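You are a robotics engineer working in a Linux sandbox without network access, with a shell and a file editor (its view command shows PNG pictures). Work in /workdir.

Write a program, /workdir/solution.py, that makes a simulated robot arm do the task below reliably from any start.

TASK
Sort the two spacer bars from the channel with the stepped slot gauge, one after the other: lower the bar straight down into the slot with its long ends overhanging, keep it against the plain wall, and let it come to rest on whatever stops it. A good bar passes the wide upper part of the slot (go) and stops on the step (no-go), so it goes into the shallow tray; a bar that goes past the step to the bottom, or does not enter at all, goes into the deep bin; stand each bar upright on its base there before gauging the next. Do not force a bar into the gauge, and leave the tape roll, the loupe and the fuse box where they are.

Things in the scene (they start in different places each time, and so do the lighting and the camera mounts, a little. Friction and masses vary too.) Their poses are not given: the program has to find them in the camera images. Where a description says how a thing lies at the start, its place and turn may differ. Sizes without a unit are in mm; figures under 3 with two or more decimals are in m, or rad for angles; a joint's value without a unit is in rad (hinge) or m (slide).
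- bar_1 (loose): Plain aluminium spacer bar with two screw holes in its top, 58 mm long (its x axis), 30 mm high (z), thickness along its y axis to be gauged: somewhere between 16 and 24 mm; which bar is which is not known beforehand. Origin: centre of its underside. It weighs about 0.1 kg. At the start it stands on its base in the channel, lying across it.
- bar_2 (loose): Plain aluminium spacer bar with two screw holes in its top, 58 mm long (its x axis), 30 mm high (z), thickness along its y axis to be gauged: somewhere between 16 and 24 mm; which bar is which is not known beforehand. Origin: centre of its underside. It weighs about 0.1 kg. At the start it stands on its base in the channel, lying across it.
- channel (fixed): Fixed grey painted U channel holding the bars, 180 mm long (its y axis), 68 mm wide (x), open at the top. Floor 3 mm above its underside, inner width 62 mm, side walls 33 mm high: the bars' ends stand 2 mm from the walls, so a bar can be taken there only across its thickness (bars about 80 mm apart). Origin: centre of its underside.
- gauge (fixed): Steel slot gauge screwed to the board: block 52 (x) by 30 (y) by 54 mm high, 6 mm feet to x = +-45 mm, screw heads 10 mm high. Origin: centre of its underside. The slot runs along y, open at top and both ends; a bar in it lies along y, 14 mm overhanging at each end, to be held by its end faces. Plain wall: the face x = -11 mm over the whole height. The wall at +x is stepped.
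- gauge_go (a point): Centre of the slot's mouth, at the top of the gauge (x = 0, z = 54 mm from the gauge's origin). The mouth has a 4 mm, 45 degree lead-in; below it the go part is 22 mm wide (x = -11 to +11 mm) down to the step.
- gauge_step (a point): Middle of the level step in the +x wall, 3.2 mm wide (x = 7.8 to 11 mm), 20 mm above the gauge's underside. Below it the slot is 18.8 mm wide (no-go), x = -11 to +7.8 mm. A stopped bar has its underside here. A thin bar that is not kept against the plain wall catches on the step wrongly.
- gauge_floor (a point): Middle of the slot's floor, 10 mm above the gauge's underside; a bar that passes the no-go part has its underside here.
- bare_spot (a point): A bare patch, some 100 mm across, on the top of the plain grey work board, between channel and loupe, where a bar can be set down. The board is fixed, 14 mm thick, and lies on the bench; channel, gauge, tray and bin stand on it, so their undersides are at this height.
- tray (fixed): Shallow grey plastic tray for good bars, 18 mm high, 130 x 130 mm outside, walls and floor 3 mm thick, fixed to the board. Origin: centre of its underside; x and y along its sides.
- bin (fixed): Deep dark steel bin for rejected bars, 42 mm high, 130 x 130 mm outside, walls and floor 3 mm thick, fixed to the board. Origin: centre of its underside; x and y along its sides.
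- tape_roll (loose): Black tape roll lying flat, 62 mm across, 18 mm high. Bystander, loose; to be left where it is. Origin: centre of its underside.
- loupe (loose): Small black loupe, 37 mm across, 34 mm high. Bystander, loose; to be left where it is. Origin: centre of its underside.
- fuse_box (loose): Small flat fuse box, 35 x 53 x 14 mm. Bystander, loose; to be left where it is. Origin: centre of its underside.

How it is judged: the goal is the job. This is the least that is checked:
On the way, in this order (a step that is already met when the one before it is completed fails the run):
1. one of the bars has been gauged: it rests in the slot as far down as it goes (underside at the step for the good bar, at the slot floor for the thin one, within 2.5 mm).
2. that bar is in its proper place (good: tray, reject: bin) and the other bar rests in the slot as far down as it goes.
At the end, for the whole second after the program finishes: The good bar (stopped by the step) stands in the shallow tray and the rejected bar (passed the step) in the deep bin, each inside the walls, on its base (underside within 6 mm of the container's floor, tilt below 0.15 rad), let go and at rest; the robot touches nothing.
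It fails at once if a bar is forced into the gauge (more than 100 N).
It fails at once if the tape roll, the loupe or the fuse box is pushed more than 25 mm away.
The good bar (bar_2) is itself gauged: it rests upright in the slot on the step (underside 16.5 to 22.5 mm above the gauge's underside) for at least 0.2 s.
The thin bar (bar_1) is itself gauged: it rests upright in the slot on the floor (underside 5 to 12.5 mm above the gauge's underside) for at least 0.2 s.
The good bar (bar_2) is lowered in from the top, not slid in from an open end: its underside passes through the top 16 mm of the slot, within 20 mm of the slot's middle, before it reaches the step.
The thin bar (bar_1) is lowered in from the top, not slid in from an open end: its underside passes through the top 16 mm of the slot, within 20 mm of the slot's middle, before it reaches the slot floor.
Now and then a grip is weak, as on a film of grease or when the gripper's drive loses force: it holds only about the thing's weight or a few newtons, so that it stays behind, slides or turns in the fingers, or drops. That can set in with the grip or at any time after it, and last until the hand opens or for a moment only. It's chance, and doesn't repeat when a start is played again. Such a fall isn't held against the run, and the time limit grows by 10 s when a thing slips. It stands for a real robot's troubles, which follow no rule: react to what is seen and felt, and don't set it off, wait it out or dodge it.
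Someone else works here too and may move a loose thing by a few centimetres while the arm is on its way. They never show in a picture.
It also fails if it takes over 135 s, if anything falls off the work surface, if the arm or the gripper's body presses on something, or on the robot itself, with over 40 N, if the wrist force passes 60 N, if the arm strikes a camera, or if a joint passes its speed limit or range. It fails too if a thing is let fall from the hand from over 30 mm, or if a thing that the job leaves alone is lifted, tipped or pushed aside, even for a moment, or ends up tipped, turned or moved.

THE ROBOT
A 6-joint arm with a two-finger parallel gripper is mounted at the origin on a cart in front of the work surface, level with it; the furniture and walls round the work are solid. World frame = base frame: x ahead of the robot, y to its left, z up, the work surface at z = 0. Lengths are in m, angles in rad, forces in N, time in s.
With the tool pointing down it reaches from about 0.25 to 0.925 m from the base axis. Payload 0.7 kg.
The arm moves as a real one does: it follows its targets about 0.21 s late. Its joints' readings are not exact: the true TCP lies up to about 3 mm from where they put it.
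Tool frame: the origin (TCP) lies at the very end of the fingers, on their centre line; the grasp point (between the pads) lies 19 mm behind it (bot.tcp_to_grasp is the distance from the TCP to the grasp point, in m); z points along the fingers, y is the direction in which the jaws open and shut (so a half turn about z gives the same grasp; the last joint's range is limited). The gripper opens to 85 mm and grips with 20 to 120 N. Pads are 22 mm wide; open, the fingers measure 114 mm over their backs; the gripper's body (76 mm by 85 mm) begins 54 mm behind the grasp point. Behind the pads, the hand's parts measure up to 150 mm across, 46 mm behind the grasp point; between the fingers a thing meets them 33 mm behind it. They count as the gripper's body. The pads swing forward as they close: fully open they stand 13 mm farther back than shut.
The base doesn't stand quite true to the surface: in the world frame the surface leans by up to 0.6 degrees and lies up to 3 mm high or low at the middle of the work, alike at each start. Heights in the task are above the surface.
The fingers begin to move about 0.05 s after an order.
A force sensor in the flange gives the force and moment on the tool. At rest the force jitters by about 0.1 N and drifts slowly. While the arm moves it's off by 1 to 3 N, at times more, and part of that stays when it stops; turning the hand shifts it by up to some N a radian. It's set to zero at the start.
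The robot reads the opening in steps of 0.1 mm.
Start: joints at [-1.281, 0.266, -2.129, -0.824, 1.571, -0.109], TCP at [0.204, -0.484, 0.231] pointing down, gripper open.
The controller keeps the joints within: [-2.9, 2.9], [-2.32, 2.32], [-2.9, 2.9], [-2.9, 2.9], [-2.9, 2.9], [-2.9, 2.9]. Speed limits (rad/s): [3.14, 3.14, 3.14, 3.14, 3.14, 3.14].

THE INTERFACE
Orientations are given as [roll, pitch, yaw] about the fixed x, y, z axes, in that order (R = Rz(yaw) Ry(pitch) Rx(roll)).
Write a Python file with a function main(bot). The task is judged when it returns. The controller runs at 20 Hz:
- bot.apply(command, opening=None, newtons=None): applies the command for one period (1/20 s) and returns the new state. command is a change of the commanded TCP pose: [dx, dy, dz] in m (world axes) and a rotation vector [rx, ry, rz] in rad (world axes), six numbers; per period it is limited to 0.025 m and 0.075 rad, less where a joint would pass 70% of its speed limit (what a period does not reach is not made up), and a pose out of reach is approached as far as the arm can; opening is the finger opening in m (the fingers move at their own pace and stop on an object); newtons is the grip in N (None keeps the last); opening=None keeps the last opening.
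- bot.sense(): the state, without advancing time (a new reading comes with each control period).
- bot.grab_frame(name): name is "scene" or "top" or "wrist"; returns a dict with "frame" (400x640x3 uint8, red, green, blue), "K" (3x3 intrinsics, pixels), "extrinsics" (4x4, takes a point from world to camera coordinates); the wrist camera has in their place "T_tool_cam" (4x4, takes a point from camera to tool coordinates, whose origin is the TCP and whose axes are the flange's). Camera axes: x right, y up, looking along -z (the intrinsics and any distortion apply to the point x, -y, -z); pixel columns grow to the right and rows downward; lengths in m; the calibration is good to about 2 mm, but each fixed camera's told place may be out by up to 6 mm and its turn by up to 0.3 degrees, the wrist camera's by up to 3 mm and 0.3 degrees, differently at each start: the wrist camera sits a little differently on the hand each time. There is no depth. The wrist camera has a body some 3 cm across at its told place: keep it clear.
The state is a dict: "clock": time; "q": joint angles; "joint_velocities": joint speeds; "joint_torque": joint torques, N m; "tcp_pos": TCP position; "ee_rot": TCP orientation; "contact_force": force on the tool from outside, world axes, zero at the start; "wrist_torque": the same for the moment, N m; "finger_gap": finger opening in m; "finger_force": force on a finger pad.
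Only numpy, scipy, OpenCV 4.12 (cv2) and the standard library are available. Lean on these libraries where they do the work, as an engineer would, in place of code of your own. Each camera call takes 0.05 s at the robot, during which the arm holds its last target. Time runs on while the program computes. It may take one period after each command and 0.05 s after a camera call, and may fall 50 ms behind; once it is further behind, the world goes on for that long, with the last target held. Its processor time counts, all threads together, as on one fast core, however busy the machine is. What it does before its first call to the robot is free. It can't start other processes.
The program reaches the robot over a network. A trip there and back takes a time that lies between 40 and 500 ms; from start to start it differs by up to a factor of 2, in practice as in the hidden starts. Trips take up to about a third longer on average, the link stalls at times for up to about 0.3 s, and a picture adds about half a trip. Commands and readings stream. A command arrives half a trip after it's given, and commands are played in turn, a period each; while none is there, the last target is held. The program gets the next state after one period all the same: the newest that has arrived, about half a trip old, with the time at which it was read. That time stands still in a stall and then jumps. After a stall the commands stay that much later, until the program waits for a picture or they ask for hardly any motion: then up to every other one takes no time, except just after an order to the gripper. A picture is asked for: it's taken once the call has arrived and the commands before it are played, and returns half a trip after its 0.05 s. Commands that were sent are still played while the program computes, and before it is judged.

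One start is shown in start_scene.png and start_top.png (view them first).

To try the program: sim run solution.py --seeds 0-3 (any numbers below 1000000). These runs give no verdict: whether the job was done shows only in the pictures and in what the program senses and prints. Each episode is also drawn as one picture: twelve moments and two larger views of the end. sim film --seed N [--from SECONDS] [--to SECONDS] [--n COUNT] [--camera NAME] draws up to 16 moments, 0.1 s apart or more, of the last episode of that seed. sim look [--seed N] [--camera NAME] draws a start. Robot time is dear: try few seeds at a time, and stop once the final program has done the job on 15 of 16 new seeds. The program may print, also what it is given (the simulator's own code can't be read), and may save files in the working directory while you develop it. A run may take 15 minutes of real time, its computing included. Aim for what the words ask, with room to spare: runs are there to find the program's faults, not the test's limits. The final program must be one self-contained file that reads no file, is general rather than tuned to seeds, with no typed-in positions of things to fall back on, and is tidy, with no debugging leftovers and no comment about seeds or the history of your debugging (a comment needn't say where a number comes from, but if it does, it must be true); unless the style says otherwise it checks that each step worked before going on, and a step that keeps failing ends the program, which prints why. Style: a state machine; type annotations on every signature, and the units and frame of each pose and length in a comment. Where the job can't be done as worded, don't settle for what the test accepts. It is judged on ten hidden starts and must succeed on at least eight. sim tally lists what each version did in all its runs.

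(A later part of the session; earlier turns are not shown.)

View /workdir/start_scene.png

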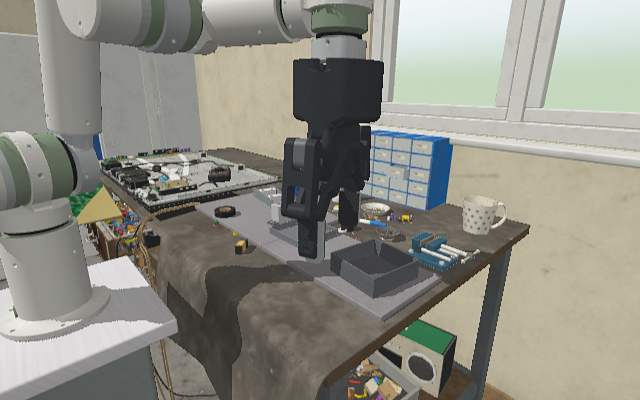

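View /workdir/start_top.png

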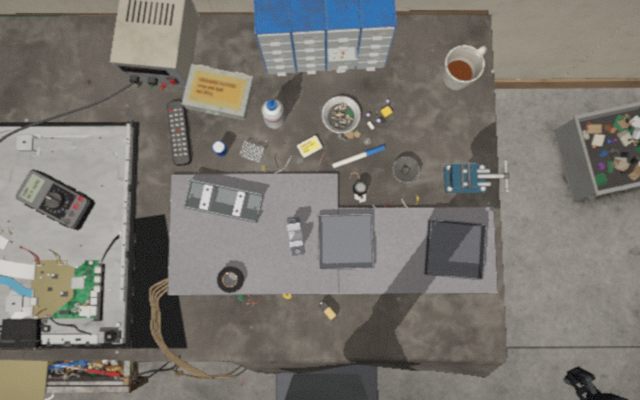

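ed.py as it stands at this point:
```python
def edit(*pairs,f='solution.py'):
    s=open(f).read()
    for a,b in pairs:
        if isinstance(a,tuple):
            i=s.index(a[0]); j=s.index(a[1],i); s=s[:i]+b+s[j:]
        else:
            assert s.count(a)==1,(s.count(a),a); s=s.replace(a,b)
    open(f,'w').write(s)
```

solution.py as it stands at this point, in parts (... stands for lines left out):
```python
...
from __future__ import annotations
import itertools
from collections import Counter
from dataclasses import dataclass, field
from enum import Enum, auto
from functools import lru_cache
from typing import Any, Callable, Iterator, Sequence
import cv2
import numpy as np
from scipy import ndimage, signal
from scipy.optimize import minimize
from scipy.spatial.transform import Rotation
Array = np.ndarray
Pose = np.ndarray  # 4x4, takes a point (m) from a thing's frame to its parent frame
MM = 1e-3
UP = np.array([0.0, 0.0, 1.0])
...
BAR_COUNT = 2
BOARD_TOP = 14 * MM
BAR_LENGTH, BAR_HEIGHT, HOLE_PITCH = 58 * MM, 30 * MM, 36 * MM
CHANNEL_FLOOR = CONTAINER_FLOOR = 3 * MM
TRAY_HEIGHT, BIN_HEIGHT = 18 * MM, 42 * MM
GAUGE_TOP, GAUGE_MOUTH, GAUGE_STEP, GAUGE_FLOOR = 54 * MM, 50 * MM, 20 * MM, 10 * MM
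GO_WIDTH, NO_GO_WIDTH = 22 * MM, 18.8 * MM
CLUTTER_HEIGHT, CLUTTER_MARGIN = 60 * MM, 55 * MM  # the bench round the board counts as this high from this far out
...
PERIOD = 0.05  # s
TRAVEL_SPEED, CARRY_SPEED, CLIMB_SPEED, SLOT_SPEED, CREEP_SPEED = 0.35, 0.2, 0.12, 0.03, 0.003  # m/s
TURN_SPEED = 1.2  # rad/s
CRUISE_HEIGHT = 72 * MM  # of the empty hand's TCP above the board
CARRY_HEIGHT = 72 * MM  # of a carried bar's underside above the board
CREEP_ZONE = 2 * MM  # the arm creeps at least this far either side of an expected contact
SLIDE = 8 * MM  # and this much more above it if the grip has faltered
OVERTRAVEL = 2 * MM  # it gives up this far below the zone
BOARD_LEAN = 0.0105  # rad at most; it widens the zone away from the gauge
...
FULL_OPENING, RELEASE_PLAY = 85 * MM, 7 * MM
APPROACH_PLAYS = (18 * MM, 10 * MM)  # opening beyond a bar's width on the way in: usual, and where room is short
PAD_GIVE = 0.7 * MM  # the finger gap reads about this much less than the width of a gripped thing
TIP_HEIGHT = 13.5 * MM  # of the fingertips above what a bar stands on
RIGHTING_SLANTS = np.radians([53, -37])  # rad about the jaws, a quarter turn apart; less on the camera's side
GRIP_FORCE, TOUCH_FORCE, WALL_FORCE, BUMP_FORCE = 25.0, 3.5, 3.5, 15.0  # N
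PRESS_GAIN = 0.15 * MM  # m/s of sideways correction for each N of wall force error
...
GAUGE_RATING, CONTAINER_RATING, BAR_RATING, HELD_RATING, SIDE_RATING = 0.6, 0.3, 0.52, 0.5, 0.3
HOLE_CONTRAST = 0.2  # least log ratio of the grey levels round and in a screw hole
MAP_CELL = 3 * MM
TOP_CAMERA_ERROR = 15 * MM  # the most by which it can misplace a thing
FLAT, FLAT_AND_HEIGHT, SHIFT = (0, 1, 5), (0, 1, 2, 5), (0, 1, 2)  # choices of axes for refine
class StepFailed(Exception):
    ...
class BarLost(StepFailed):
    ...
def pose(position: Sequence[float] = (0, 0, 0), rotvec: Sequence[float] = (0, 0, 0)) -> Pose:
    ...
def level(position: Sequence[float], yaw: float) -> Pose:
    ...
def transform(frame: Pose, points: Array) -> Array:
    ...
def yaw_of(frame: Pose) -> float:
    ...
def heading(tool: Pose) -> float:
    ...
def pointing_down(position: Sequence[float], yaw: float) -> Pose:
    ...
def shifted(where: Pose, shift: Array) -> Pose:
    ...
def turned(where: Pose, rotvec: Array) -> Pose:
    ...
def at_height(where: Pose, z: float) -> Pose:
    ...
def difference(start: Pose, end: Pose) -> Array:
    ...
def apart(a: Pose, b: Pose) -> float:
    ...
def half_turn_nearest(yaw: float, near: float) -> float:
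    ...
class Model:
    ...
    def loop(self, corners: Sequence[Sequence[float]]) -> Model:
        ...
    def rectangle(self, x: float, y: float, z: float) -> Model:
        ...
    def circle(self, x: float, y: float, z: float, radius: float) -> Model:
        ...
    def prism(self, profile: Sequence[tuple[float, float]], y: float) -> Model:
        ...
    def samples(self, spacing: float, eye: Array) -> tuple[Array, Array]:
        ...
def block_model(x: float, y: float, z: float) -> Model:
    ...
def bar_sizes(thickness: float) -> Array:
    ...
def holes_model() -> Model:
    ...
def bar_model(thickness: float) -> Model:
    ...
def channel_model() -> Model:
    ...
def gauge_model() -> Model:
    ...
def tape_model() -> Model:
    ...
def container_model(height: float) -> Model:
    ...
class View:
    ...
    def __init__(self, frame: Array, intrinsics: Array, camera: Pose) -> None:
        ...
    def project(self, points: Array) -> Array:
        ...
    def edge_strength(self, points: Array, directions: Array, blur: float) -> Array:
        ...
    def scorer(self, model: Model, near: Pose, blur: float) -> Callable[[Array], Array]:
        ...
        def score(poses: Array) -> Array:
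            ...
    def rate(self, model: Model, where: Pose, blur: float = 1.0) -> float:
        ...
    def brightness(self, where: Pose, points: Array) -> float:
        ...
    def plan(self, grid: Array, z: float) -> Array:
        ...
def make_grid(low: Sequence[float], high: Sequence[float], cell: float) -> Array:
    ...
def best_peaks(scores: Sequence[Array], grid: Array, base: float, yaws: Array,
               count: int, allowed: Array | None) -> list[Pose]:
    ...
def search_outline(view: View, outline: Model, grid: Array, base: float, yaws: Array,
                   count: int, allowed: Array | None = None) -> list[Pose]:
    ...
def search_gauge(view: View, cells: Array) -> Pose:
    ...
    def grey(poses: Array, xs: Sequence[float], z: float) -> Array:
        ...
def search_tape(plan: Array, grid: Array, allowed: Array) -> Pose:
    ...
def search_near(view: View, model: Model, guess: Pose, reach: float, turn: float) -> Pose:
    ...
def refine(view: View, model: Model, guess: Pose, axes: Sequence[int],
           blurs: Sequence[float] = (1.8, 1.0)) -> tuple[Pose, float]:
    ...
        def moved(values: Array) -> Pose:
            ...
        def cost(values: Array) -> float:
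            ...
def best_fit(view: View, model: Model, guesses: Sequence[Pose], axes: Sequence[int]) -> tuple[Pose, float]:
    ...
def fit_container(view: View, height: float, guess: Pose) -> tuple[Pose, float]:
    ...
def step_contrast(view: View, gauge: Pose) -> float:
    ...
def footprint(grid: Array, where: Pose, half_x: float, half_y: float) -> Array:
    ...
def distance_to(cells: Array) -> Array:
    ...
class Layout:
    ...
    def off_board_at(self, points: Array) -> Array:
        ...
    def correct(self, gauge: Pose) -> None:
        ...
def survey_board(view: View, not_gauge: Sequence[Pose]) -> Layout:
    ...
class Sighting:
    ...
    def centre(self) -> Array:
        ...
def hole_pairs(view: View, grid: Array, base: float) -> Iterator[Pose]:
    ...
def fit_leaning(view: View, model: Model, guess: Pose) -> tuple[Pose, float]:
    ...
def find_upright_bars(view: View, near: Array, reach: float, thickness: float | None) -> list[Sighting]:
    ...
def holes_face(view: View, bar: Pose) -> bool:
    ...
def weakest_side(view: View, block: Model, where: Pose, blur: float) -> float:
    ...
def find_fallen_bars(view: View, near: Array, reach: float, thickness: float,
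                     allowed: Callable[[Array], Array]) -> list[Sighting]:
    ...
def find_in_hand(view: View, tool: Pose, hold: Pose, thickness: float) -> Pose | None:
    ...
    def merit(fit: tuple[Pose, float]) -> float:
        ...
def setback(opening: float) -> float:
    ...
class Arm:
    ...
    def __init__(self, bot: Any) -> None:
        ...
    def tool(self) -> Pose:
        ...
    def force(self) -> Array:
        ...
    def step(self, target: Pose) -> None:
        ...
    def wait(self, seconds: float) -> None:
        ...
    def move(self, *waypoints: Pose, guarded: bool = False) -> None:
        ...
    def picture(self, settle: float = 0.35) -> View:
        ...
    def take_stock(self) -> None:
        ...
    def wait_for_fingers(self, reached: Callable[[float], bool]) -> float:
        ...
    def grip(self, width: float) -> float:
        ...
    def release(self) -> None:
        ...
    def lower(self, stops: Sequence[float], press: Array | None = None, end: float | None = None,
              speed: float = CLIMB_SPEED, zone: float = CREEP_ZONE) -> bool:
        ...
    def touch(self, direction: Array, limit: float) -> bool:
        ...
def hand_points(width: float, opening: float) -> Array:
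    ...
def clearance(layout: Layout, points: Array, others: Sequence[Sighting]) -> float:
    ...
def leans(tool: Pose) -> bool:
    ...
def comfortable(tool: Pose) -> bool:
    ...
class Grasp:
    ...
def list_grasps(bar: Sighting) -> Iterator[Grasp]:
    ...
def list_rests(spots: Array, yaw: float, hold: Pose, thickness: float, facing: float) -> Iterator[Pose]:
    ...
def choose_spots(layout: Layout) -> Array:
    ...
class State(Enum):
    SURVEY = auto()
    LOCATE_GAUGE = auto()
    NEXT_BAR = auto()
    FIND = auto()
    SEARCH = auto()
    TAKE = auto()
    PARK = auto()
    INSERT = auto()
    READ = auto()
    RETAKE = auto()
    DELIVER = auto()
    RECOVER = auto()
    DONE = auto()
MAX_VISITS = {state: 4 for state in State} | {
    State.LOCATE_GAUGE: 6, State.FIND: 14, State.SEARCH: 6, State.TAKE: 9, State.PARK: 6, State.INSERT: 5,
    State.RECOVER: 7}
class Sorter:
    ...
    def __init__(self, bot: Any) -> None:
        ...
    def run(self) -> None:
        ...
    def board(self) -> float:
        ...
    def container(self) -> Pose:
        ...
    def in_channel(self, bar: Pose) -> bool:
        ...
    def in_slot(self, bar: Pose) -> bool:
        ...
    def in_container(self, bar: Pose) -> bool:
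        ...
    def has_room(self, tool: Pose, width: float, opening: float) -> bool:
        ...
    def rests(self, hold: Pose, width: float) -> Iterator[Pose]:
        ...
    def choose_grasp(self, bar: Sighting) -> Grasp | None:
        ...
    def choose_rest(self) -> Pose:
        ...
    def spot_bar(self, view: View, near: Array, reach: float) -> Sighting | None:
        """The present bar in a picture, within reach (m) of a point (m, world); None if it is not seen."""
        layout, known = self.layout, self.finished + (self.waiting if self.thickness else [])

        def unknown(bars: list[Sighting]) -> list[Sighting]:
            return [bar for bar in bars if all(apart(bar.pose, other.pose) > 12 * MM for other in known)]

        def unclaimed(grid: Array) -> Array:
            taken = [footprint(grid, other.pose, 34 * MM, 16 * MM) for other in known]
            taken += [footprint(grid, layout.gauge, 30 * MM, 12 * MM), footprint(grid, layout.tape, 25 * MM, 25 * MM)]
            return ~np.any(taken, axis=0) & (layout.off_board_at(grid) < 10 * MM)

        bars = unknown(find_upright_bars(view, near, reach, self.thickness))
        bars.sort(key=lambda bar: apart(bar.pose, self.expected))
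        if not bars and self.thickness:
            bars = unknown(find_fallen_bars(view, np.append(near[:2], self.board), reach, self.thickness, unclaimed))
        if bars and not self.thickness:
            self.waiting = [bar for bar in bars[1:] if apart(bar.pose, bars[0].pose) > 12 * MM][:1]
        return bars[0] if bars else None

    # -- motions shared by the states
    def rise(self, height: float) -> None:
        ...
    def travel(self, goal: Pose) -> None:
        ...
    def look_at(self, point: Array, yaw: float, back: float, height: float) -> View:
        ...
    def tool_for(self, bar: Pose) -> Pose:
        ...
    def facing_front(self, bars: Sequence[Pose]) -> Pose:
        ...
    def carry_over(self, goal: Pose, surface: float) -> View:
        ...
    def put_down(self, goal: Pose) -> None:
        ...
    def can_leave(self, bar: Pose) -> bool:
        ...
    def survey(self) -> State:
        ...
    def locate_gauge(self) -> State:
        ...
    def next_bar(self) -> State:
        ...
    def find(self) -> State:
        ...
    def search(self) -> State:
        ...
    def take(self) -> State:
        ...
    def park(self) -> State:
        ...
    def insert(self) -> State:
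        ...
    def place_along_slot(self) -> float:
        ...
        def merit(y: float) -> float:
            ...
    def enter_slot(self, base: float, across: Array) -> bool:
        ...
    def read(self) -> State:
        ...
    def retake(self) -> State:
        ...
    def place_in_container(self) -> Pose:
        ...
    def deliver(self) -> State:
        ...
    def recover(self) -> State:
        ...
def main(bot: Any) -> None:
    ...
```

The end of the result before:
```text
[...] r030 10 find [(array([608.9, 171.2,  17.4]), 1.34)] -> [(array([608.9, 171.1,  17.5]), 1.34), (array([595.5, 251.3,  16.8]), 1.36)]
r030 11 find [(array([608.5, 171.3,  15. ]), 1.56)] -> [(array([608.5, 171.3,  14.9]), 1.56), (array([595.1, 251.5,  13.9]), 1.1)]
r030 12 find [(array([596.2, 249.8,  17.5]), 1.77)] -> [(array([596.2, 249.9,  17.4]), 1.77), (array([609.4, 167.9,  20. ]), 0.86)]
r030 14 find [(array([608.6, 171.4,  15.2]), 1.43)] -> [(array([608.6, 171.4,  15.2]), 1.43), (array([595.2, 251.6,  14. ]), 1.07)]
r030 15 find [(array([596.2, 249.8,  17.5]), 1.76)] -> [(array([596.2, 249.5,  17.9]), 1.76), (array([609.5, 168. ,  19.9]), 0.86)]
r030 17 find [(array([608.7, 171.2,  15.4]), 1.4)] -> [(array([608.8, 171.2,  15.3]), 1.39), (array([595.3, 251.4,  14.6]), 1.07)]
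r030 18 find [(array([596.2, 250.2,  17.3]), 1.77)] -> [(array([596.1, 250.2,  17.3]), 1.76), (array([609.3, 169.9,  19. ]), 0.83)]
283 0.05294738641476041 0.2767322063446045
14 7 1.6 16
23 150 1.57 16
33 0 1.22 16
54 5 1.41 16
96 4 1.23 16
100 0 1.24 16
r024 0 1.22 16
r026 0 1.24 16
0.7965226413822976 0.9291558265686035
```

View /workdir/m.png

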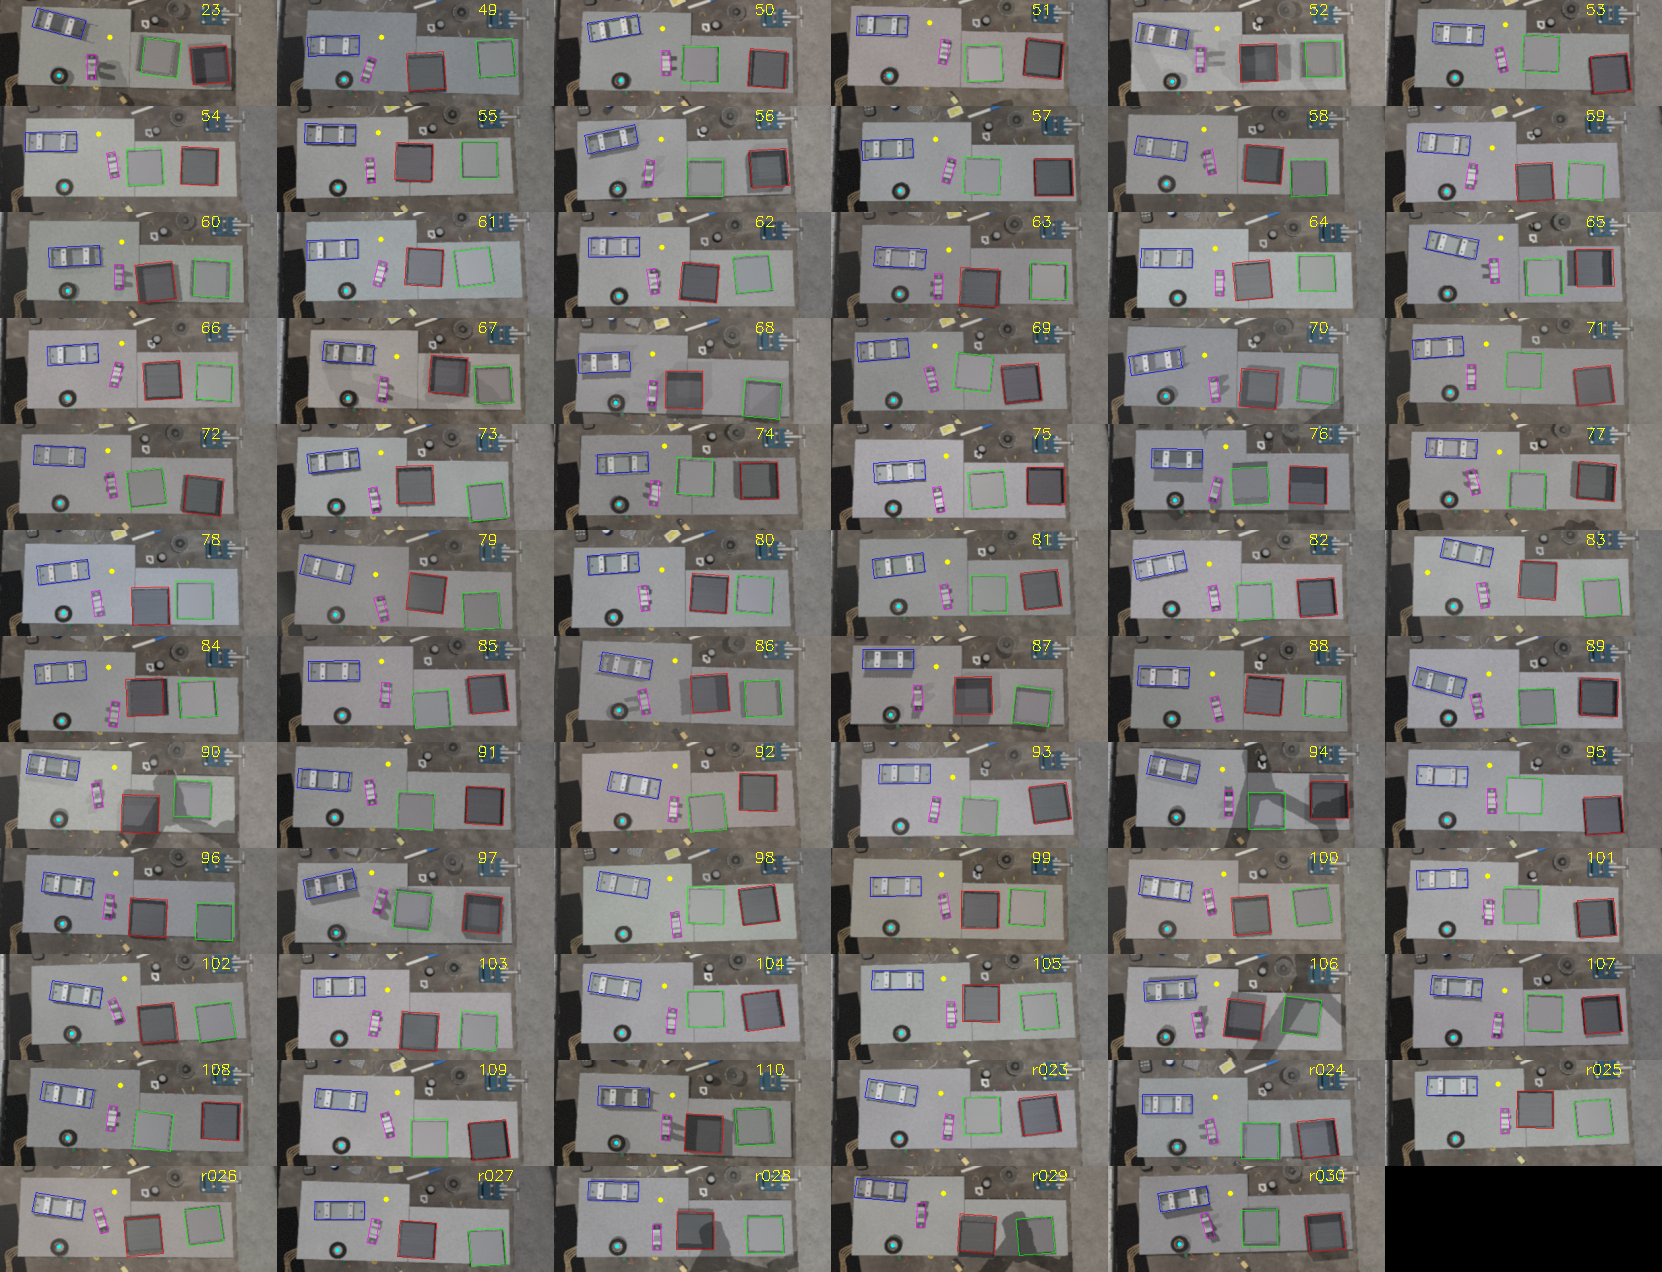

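```bash
cd /workdir && python3 - <<'E'
from ed import edit
edit(('''        bars = unknown(find_upright_bars(view, near, reach, self.thickness))
        bars.sort(key=lambda bar: apart(bar.pose, self.expected))
''','''        bars = unknown(find_upright_bars(view, near, reach, self.thickness))
        bars = [bar for bar in bars if bar.pose[2, 3] > self.board - 10 * MM]
        bars.sort(key=lambda bar: apart(bar.pose, self.expected))
'''))
E
awk 'length>120' solution.py; md5sum solution.py; sim run solution.py --seeds 301,83 2>&1 | tail -40
```

```text
677caaf2ac832226738ec33059a6249c  solution.py
seed 301: ran (100.52 s, 2.41 s of it while the program computed)
  peaks (forces smoothed over 0.04 s; joint_speed as a share of its limit): {'wrist_N': 26.77, 'joint_speed': 0.37}
  printed:
    The bar (20.5 mm) is on the step: good.
    The bar (17.2 mm) passed the step: reject.
    Both bars are gauged and sorted.
seed 83: ran (92.67 s, 2.78 s of it while the program computed)
  peaks (forces smoothed over 0.04 s; joint_speed as a share of its limit): {'wrist_N': 18.58, 'joint_speed': 0.44}
  printed:
    PARK failed: the bar slipped out of the fingers.
    The bar (17.2 mm) passed the step: reject.
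    The bar (20.5 mm) is on the step: good.
    Both bars are gauged and sorted.
seed 83 drawn, picture: /workdir/pics/film_50_83.png
seed 301 drawn, picture: /workdir/pics/film_50_301.png
2 run
```

```bash
cd /workdir && sim run solution.py --seeds 400-407 2>&1 | grep -v drawn | sed 's/(forces smoothed.*limit)//'
```

```text
seed 400: ran (93.42 s, 2.58 s of it while the program computed)
  peaks : {'wrist_N': 16.09, 'joint_speed': 0.38}
  printed:
    The bar (17.2 mm) passed the step: reject.
    The bar (20.3 mm) is on the step: good.
    Both bars are gauged and sorted.
seed 401: ran (88.2 s, 2.53 s of it while the program computed)
  peaks : {'wrist_N': 19.52, 'joint_speed': 0.45}
  printed:
    The bar (17.1 mm) passed the step: reject.
    The bar (20.3 mm) is on the step: good.
    Both bars are gauged and sorted.
seed 402: ran (98.42 s, 2.7 s of it while the program computed)
  peaks : {'wrist_N': 20.22, 'joint_speed': 0.38}
  printed:
    The bar (20.5 mm) is on the step: good.
    The bar (17.3 mm) passed the step: reject.
    Both bars are gauged and sorted.
seed 403: ran (89.17 s, 2.57 s of it while the program computed)
  peaks : {'wrist_N': 21.95, 'joint_speed': 0.46}
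  printed:
    The bar (17.2 mm) passed the step: reject.
    The bar (20.5 mm) is on the step: good.
    Both bars are gauged and sorted.
seed 404: ran (96.86 s, 2.48 s of it while the program computed)
  peaks : {'wrist_N': 22.26, 'joint_speed': 0.44}
  printed:
    The bar (17.2 mm) passed the step: reject.
    The bar (20.5 mm) is on the step: good.
    Both bars are gauged and sorted.
seed 405: ran (89.25 s, 2.42 s of it while the program computed)
  peaks : {'wrist_N': 18.64, 'joint_speed': 0.45}
  printed:
    The bar (17.2 mm) passed the step: reject.
    The bar (20.5 mm) is on the step: good.
    Both bars are gauged and sorted.
seed 406: ran (99.67 s, 2.54 s of it while the program computed)
  peaks : {'wrist_N': 19.78, 'joint_speed': 0.37}
  printed:
    The bar (17.2 mm) passed the step: reject.
    INSERT failed: the bar slipped out of the fingers.
    The bar (20.5 mm) is on the step: good.
    Both bars are gauged and sorted.
seed 407: ran (95.07 s, 2.72 s of it while the program computed)
  peaks : {'wrist_N': 16.94, 'joint_speed': 0.45}
  printed:
    The bar (17.1 mm) passed the step: reject.
    The bar (20.5 mm) is on the step: good.
    Both bars are gauged and sorted.
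8 run
```

```bash
cd /workdir && sim run solution.py --seeds 408-415 2>&1 | grep -v drawn | sed 's/(forces smoothed.*limit)//'; python3 - <<'E'
import cv2,glob,numpy as np,os
O=[]
for s in range(400,416):
    f=max(glob.glob(f'pics/film_*_{s}.png'),key=os.path.getmtime); im=cv2.imread(f)
    o=np.hstack([cv2.resize(im[675:,:600],(300,225),interpolation=cv2.INTER_AREA),cv2.resize(im[835:1045,700:1130],(460,225))]); cv2.putText(o,str(s),(250,20),0,.6,(0,255,255),2); O.append(o)
for k in (0,1): cv2.imwrite(f'e{k}.png',np.vstack([np.hstack(O[i:i+2]) for i in range(8*k,8*k+8,2)]))
E
```

View /workdir/e0.png

View /workdir/e1.png

```text
seed 408: ran (103.47 s, 2.65 s of it while the program computed)
  peaks : {'wrist_N': 25.96, 'joint_speed': 0.38}
  printed:
    PARK failed: the bar slipped out of the fingers.
    The bar (20.3 mm) is on the step: good.
    The bar (17.2 mm) passed the step: reject.
    Both bars are gauged and sorted.
seed 409: ran (88.76 s, 2.51 s of it while the program computed)
  peaks : {'wrist_N': 39.79, 'joint_speed': 0.45}
  printed:
    The bar (20.5 mm) is on the step: good.
    The bar (17.2 mm) passed the step: reject.
    Both bars are gauged and sorted.
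seed 410: ran (85.73 s, 2.56 s of it while the program computed)
  peaks : {'wrist_N': 16.93, 'joint_speed': 0.45}
  printed:
    The bar (17.2 mm) passed the step: reject.
    The bar (20.5 mm) is on the step: good.
    Both bars are gauged and sorted.
seed 411: ran (87.13 s, 2.61 s of it while the program computed)
  peaks : {'wrist_N': 14.84, 'joint_speed': 0.44}
  printed:
    The bar (20.3 mm) is on the step: good.
    The bar (17.1 mm) passed the step: reject.
    Both bars are gauged and sorted.
seed 412: ran (96.99 s, 2.46 s of it while the program computed)
  peaks : {'wrist_N': 20.84, 'joint_speed': 0.44}
  printed:
    The bar (20.3 mm) is on the step: good.
    The bar (17.1 mm) passed the step: reject.
    Both bars are gauged and sorted.
seed 413: ran (88.05 s, 2.42 s of it while the program computed)
  peaks : {'wrist_N': 17.65, 'joint_speed': 0.44}
  printed:
    The bar (20.5 mm) is on the step: good.
    The bar (17.3 mm) passed the step: reject.
    Both bars are gauged and sorted.
seed 414: ran (89.63 s, 2.5 s of it while the program computed)
  peaks : {'wrist_N': 17.04, 'joint_speed': 0.45}
  printed:
    The bar (17.2 mm) passed the step: reject.
    The bar (20.3 mm) is on the step: good.
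    Both bars are gauged and sorted.
seed 415: ran (98.87 s, 2.49 s of it while the program computed)
  peaks : {'wrist_N': 23.91, 'joint_speed': 0.39}
  printed:
    The bar (20.5 mm) is on the step: good.
    The bar (17.2 mm) passed the step: reject.
    Both bars are gauged and sorted.
8 run
```

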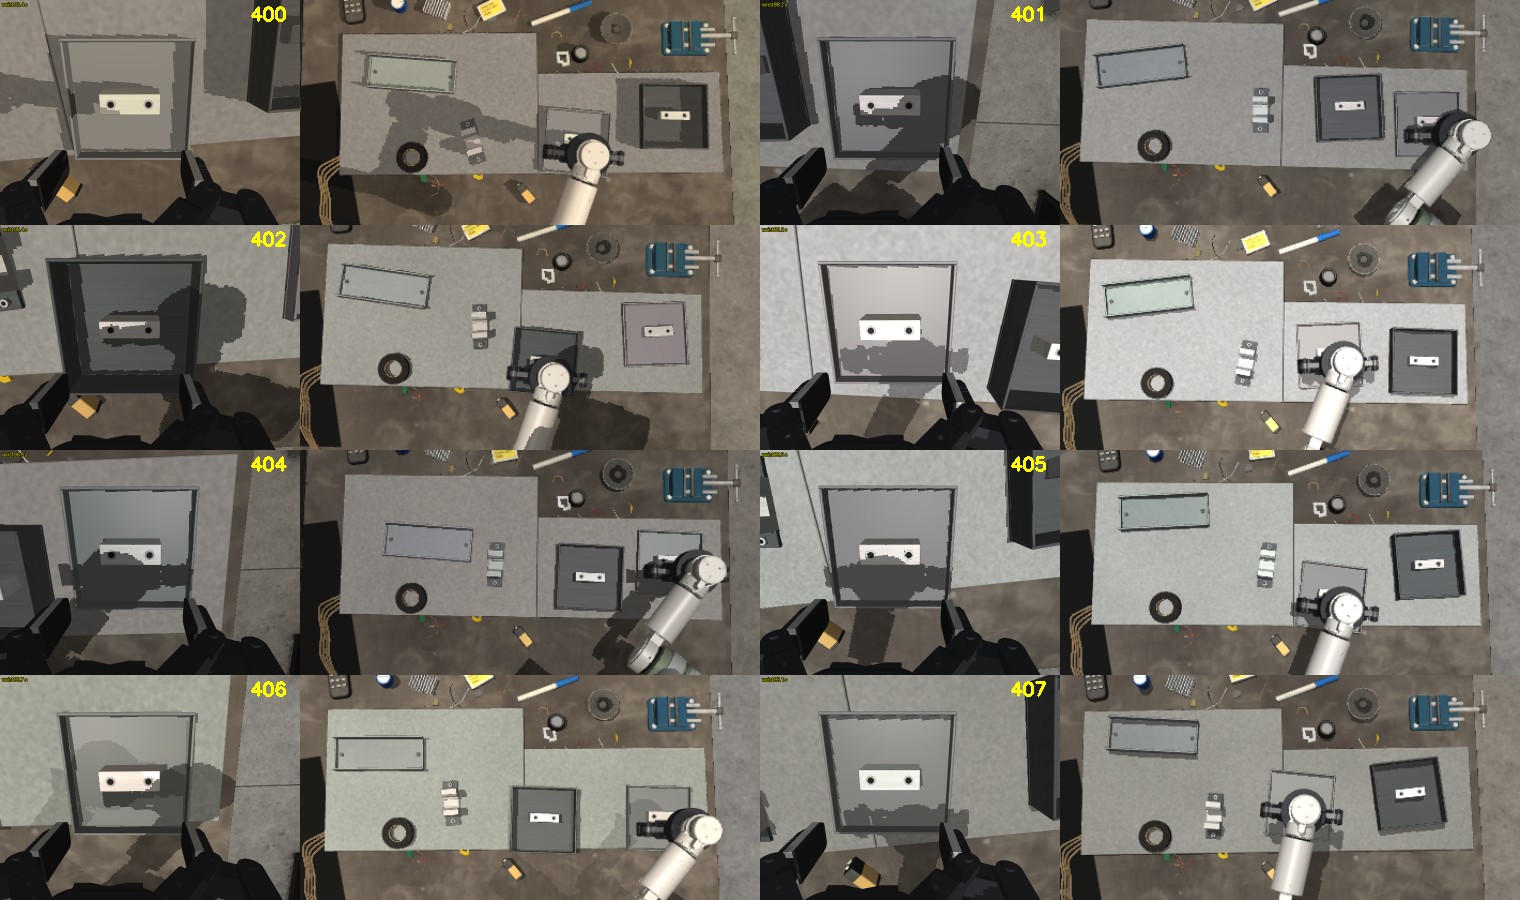

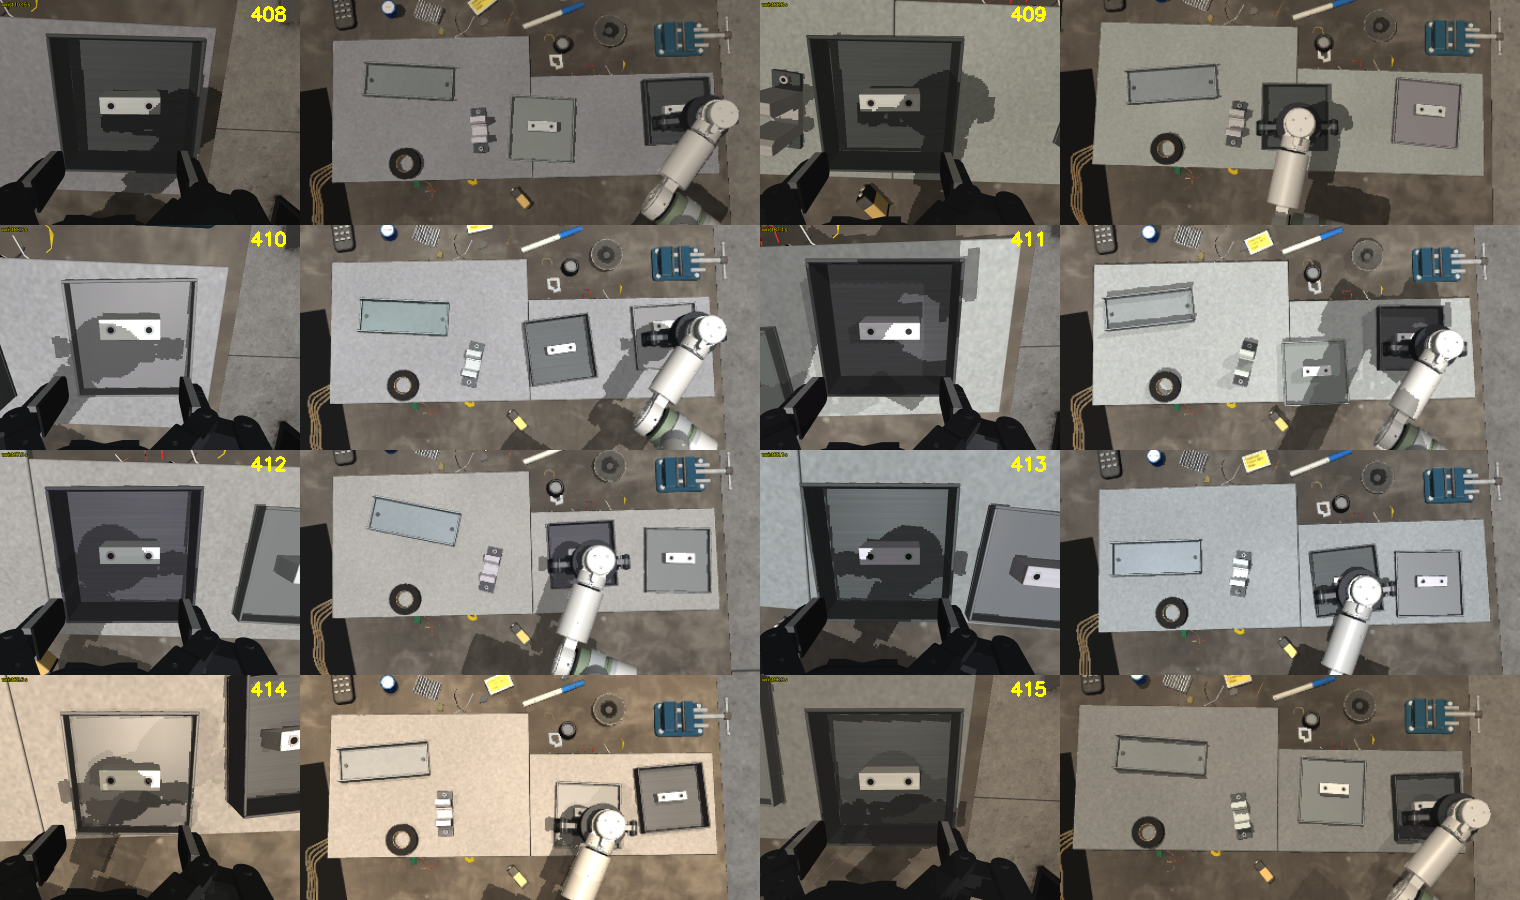

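```bash
cd /workdir && sim tally | tail -25; md5sum solution.py; sim film --seed 409 --from 66 --to 78 --n 12 --camera wrist | tee o; cp $(grep -o '/workdir/pics/[^ ]*png' o | head -1) m.png
```

View /workdir/m.png

```text
versions 1-3: 3 runs
version 4, dev.py: 4 runs, on seeds 20-23; peak wrist force 22 N, highest fall 0 mm, largest shift of a thing to be left alone 0 mm
version 5, dev.py: 4 runs, on seeds 2,9,14,21; peak wrist force 22 N, highest fall 34 mm, largest shift of a thing to be left alone 0 mm
version 6, dev.py: 2 runs, on seeds 3,11; peak wrist force 12 N, highest fall 0 mm, largest shift of a thing to be left alone 0 mm
version 7, dev.py: 2 runs, on seeds 3,11; peak wrist force 19 N, highest fall 4 mm, largest shift of a thing to be left alone 0 mm
version 8, dev.py: 4 runs, on seeds 3,5,7,12; peak wrist force 42 N, highest fall 18 mm, largest shift of a thing to be left alone 0 mm
version 9, dev.py: 2 runs, on seeds 7,12; peak wrist force 19 N, highest fall 27 mm, largest shift of a thing to be left alone 0 mm
version 10, dev.py: 8 runs, on seeds 0,100-106; peak wrist force 43 N, highest fall 0 mm, largest shift of a thing to be left alone 0 mm
version 11, dev.py: 6 runs, on seeds 33,100,105,201,203-204; peak wrist force 21 N, highest fall 0 mm, largest shift of a thing to be left alone 0 mm
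version 12, solution.py: 6 runs, on seeds 200-205; peak wrist force 35 N, highest fall 0 mm, largest shift of a thing to be left alone 0 mm
version 13, solution.py: 6 runs, on seeds 300-305; peak wrist force 30 N, highest fall 0 mm, largest shift of a thing to be left alone 0 mm
version 14, dev.py: 1 runs, on seeds 301; peak wrist force 36 N, highest fall 0 mm, largest shift of a thing to be left alone 0 mm
version 15, solution.py as it stands: 18 runs, on seeds 83,301,400-415; peak wrist force 40 N, highest fall 0 mm, largest shift of a thing to be left alone 0 mm
677caaf2ac832226738ec33059a6249c  solution.py
picture: /workdir/pics/part_3_409.png
```

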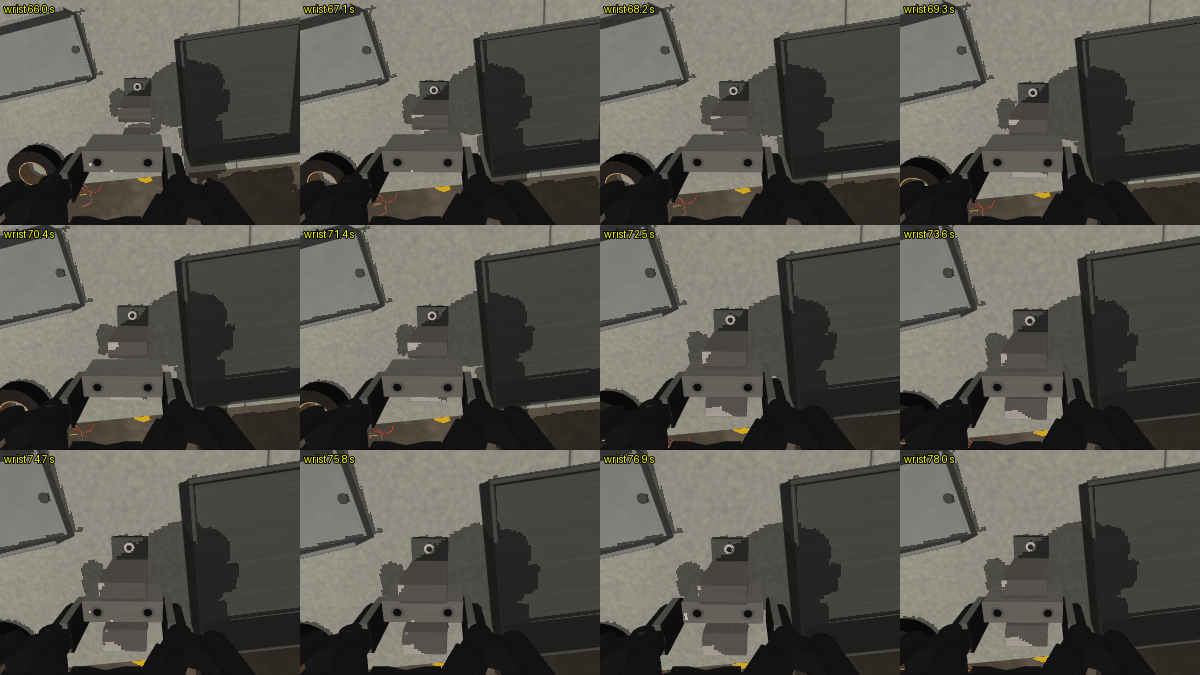

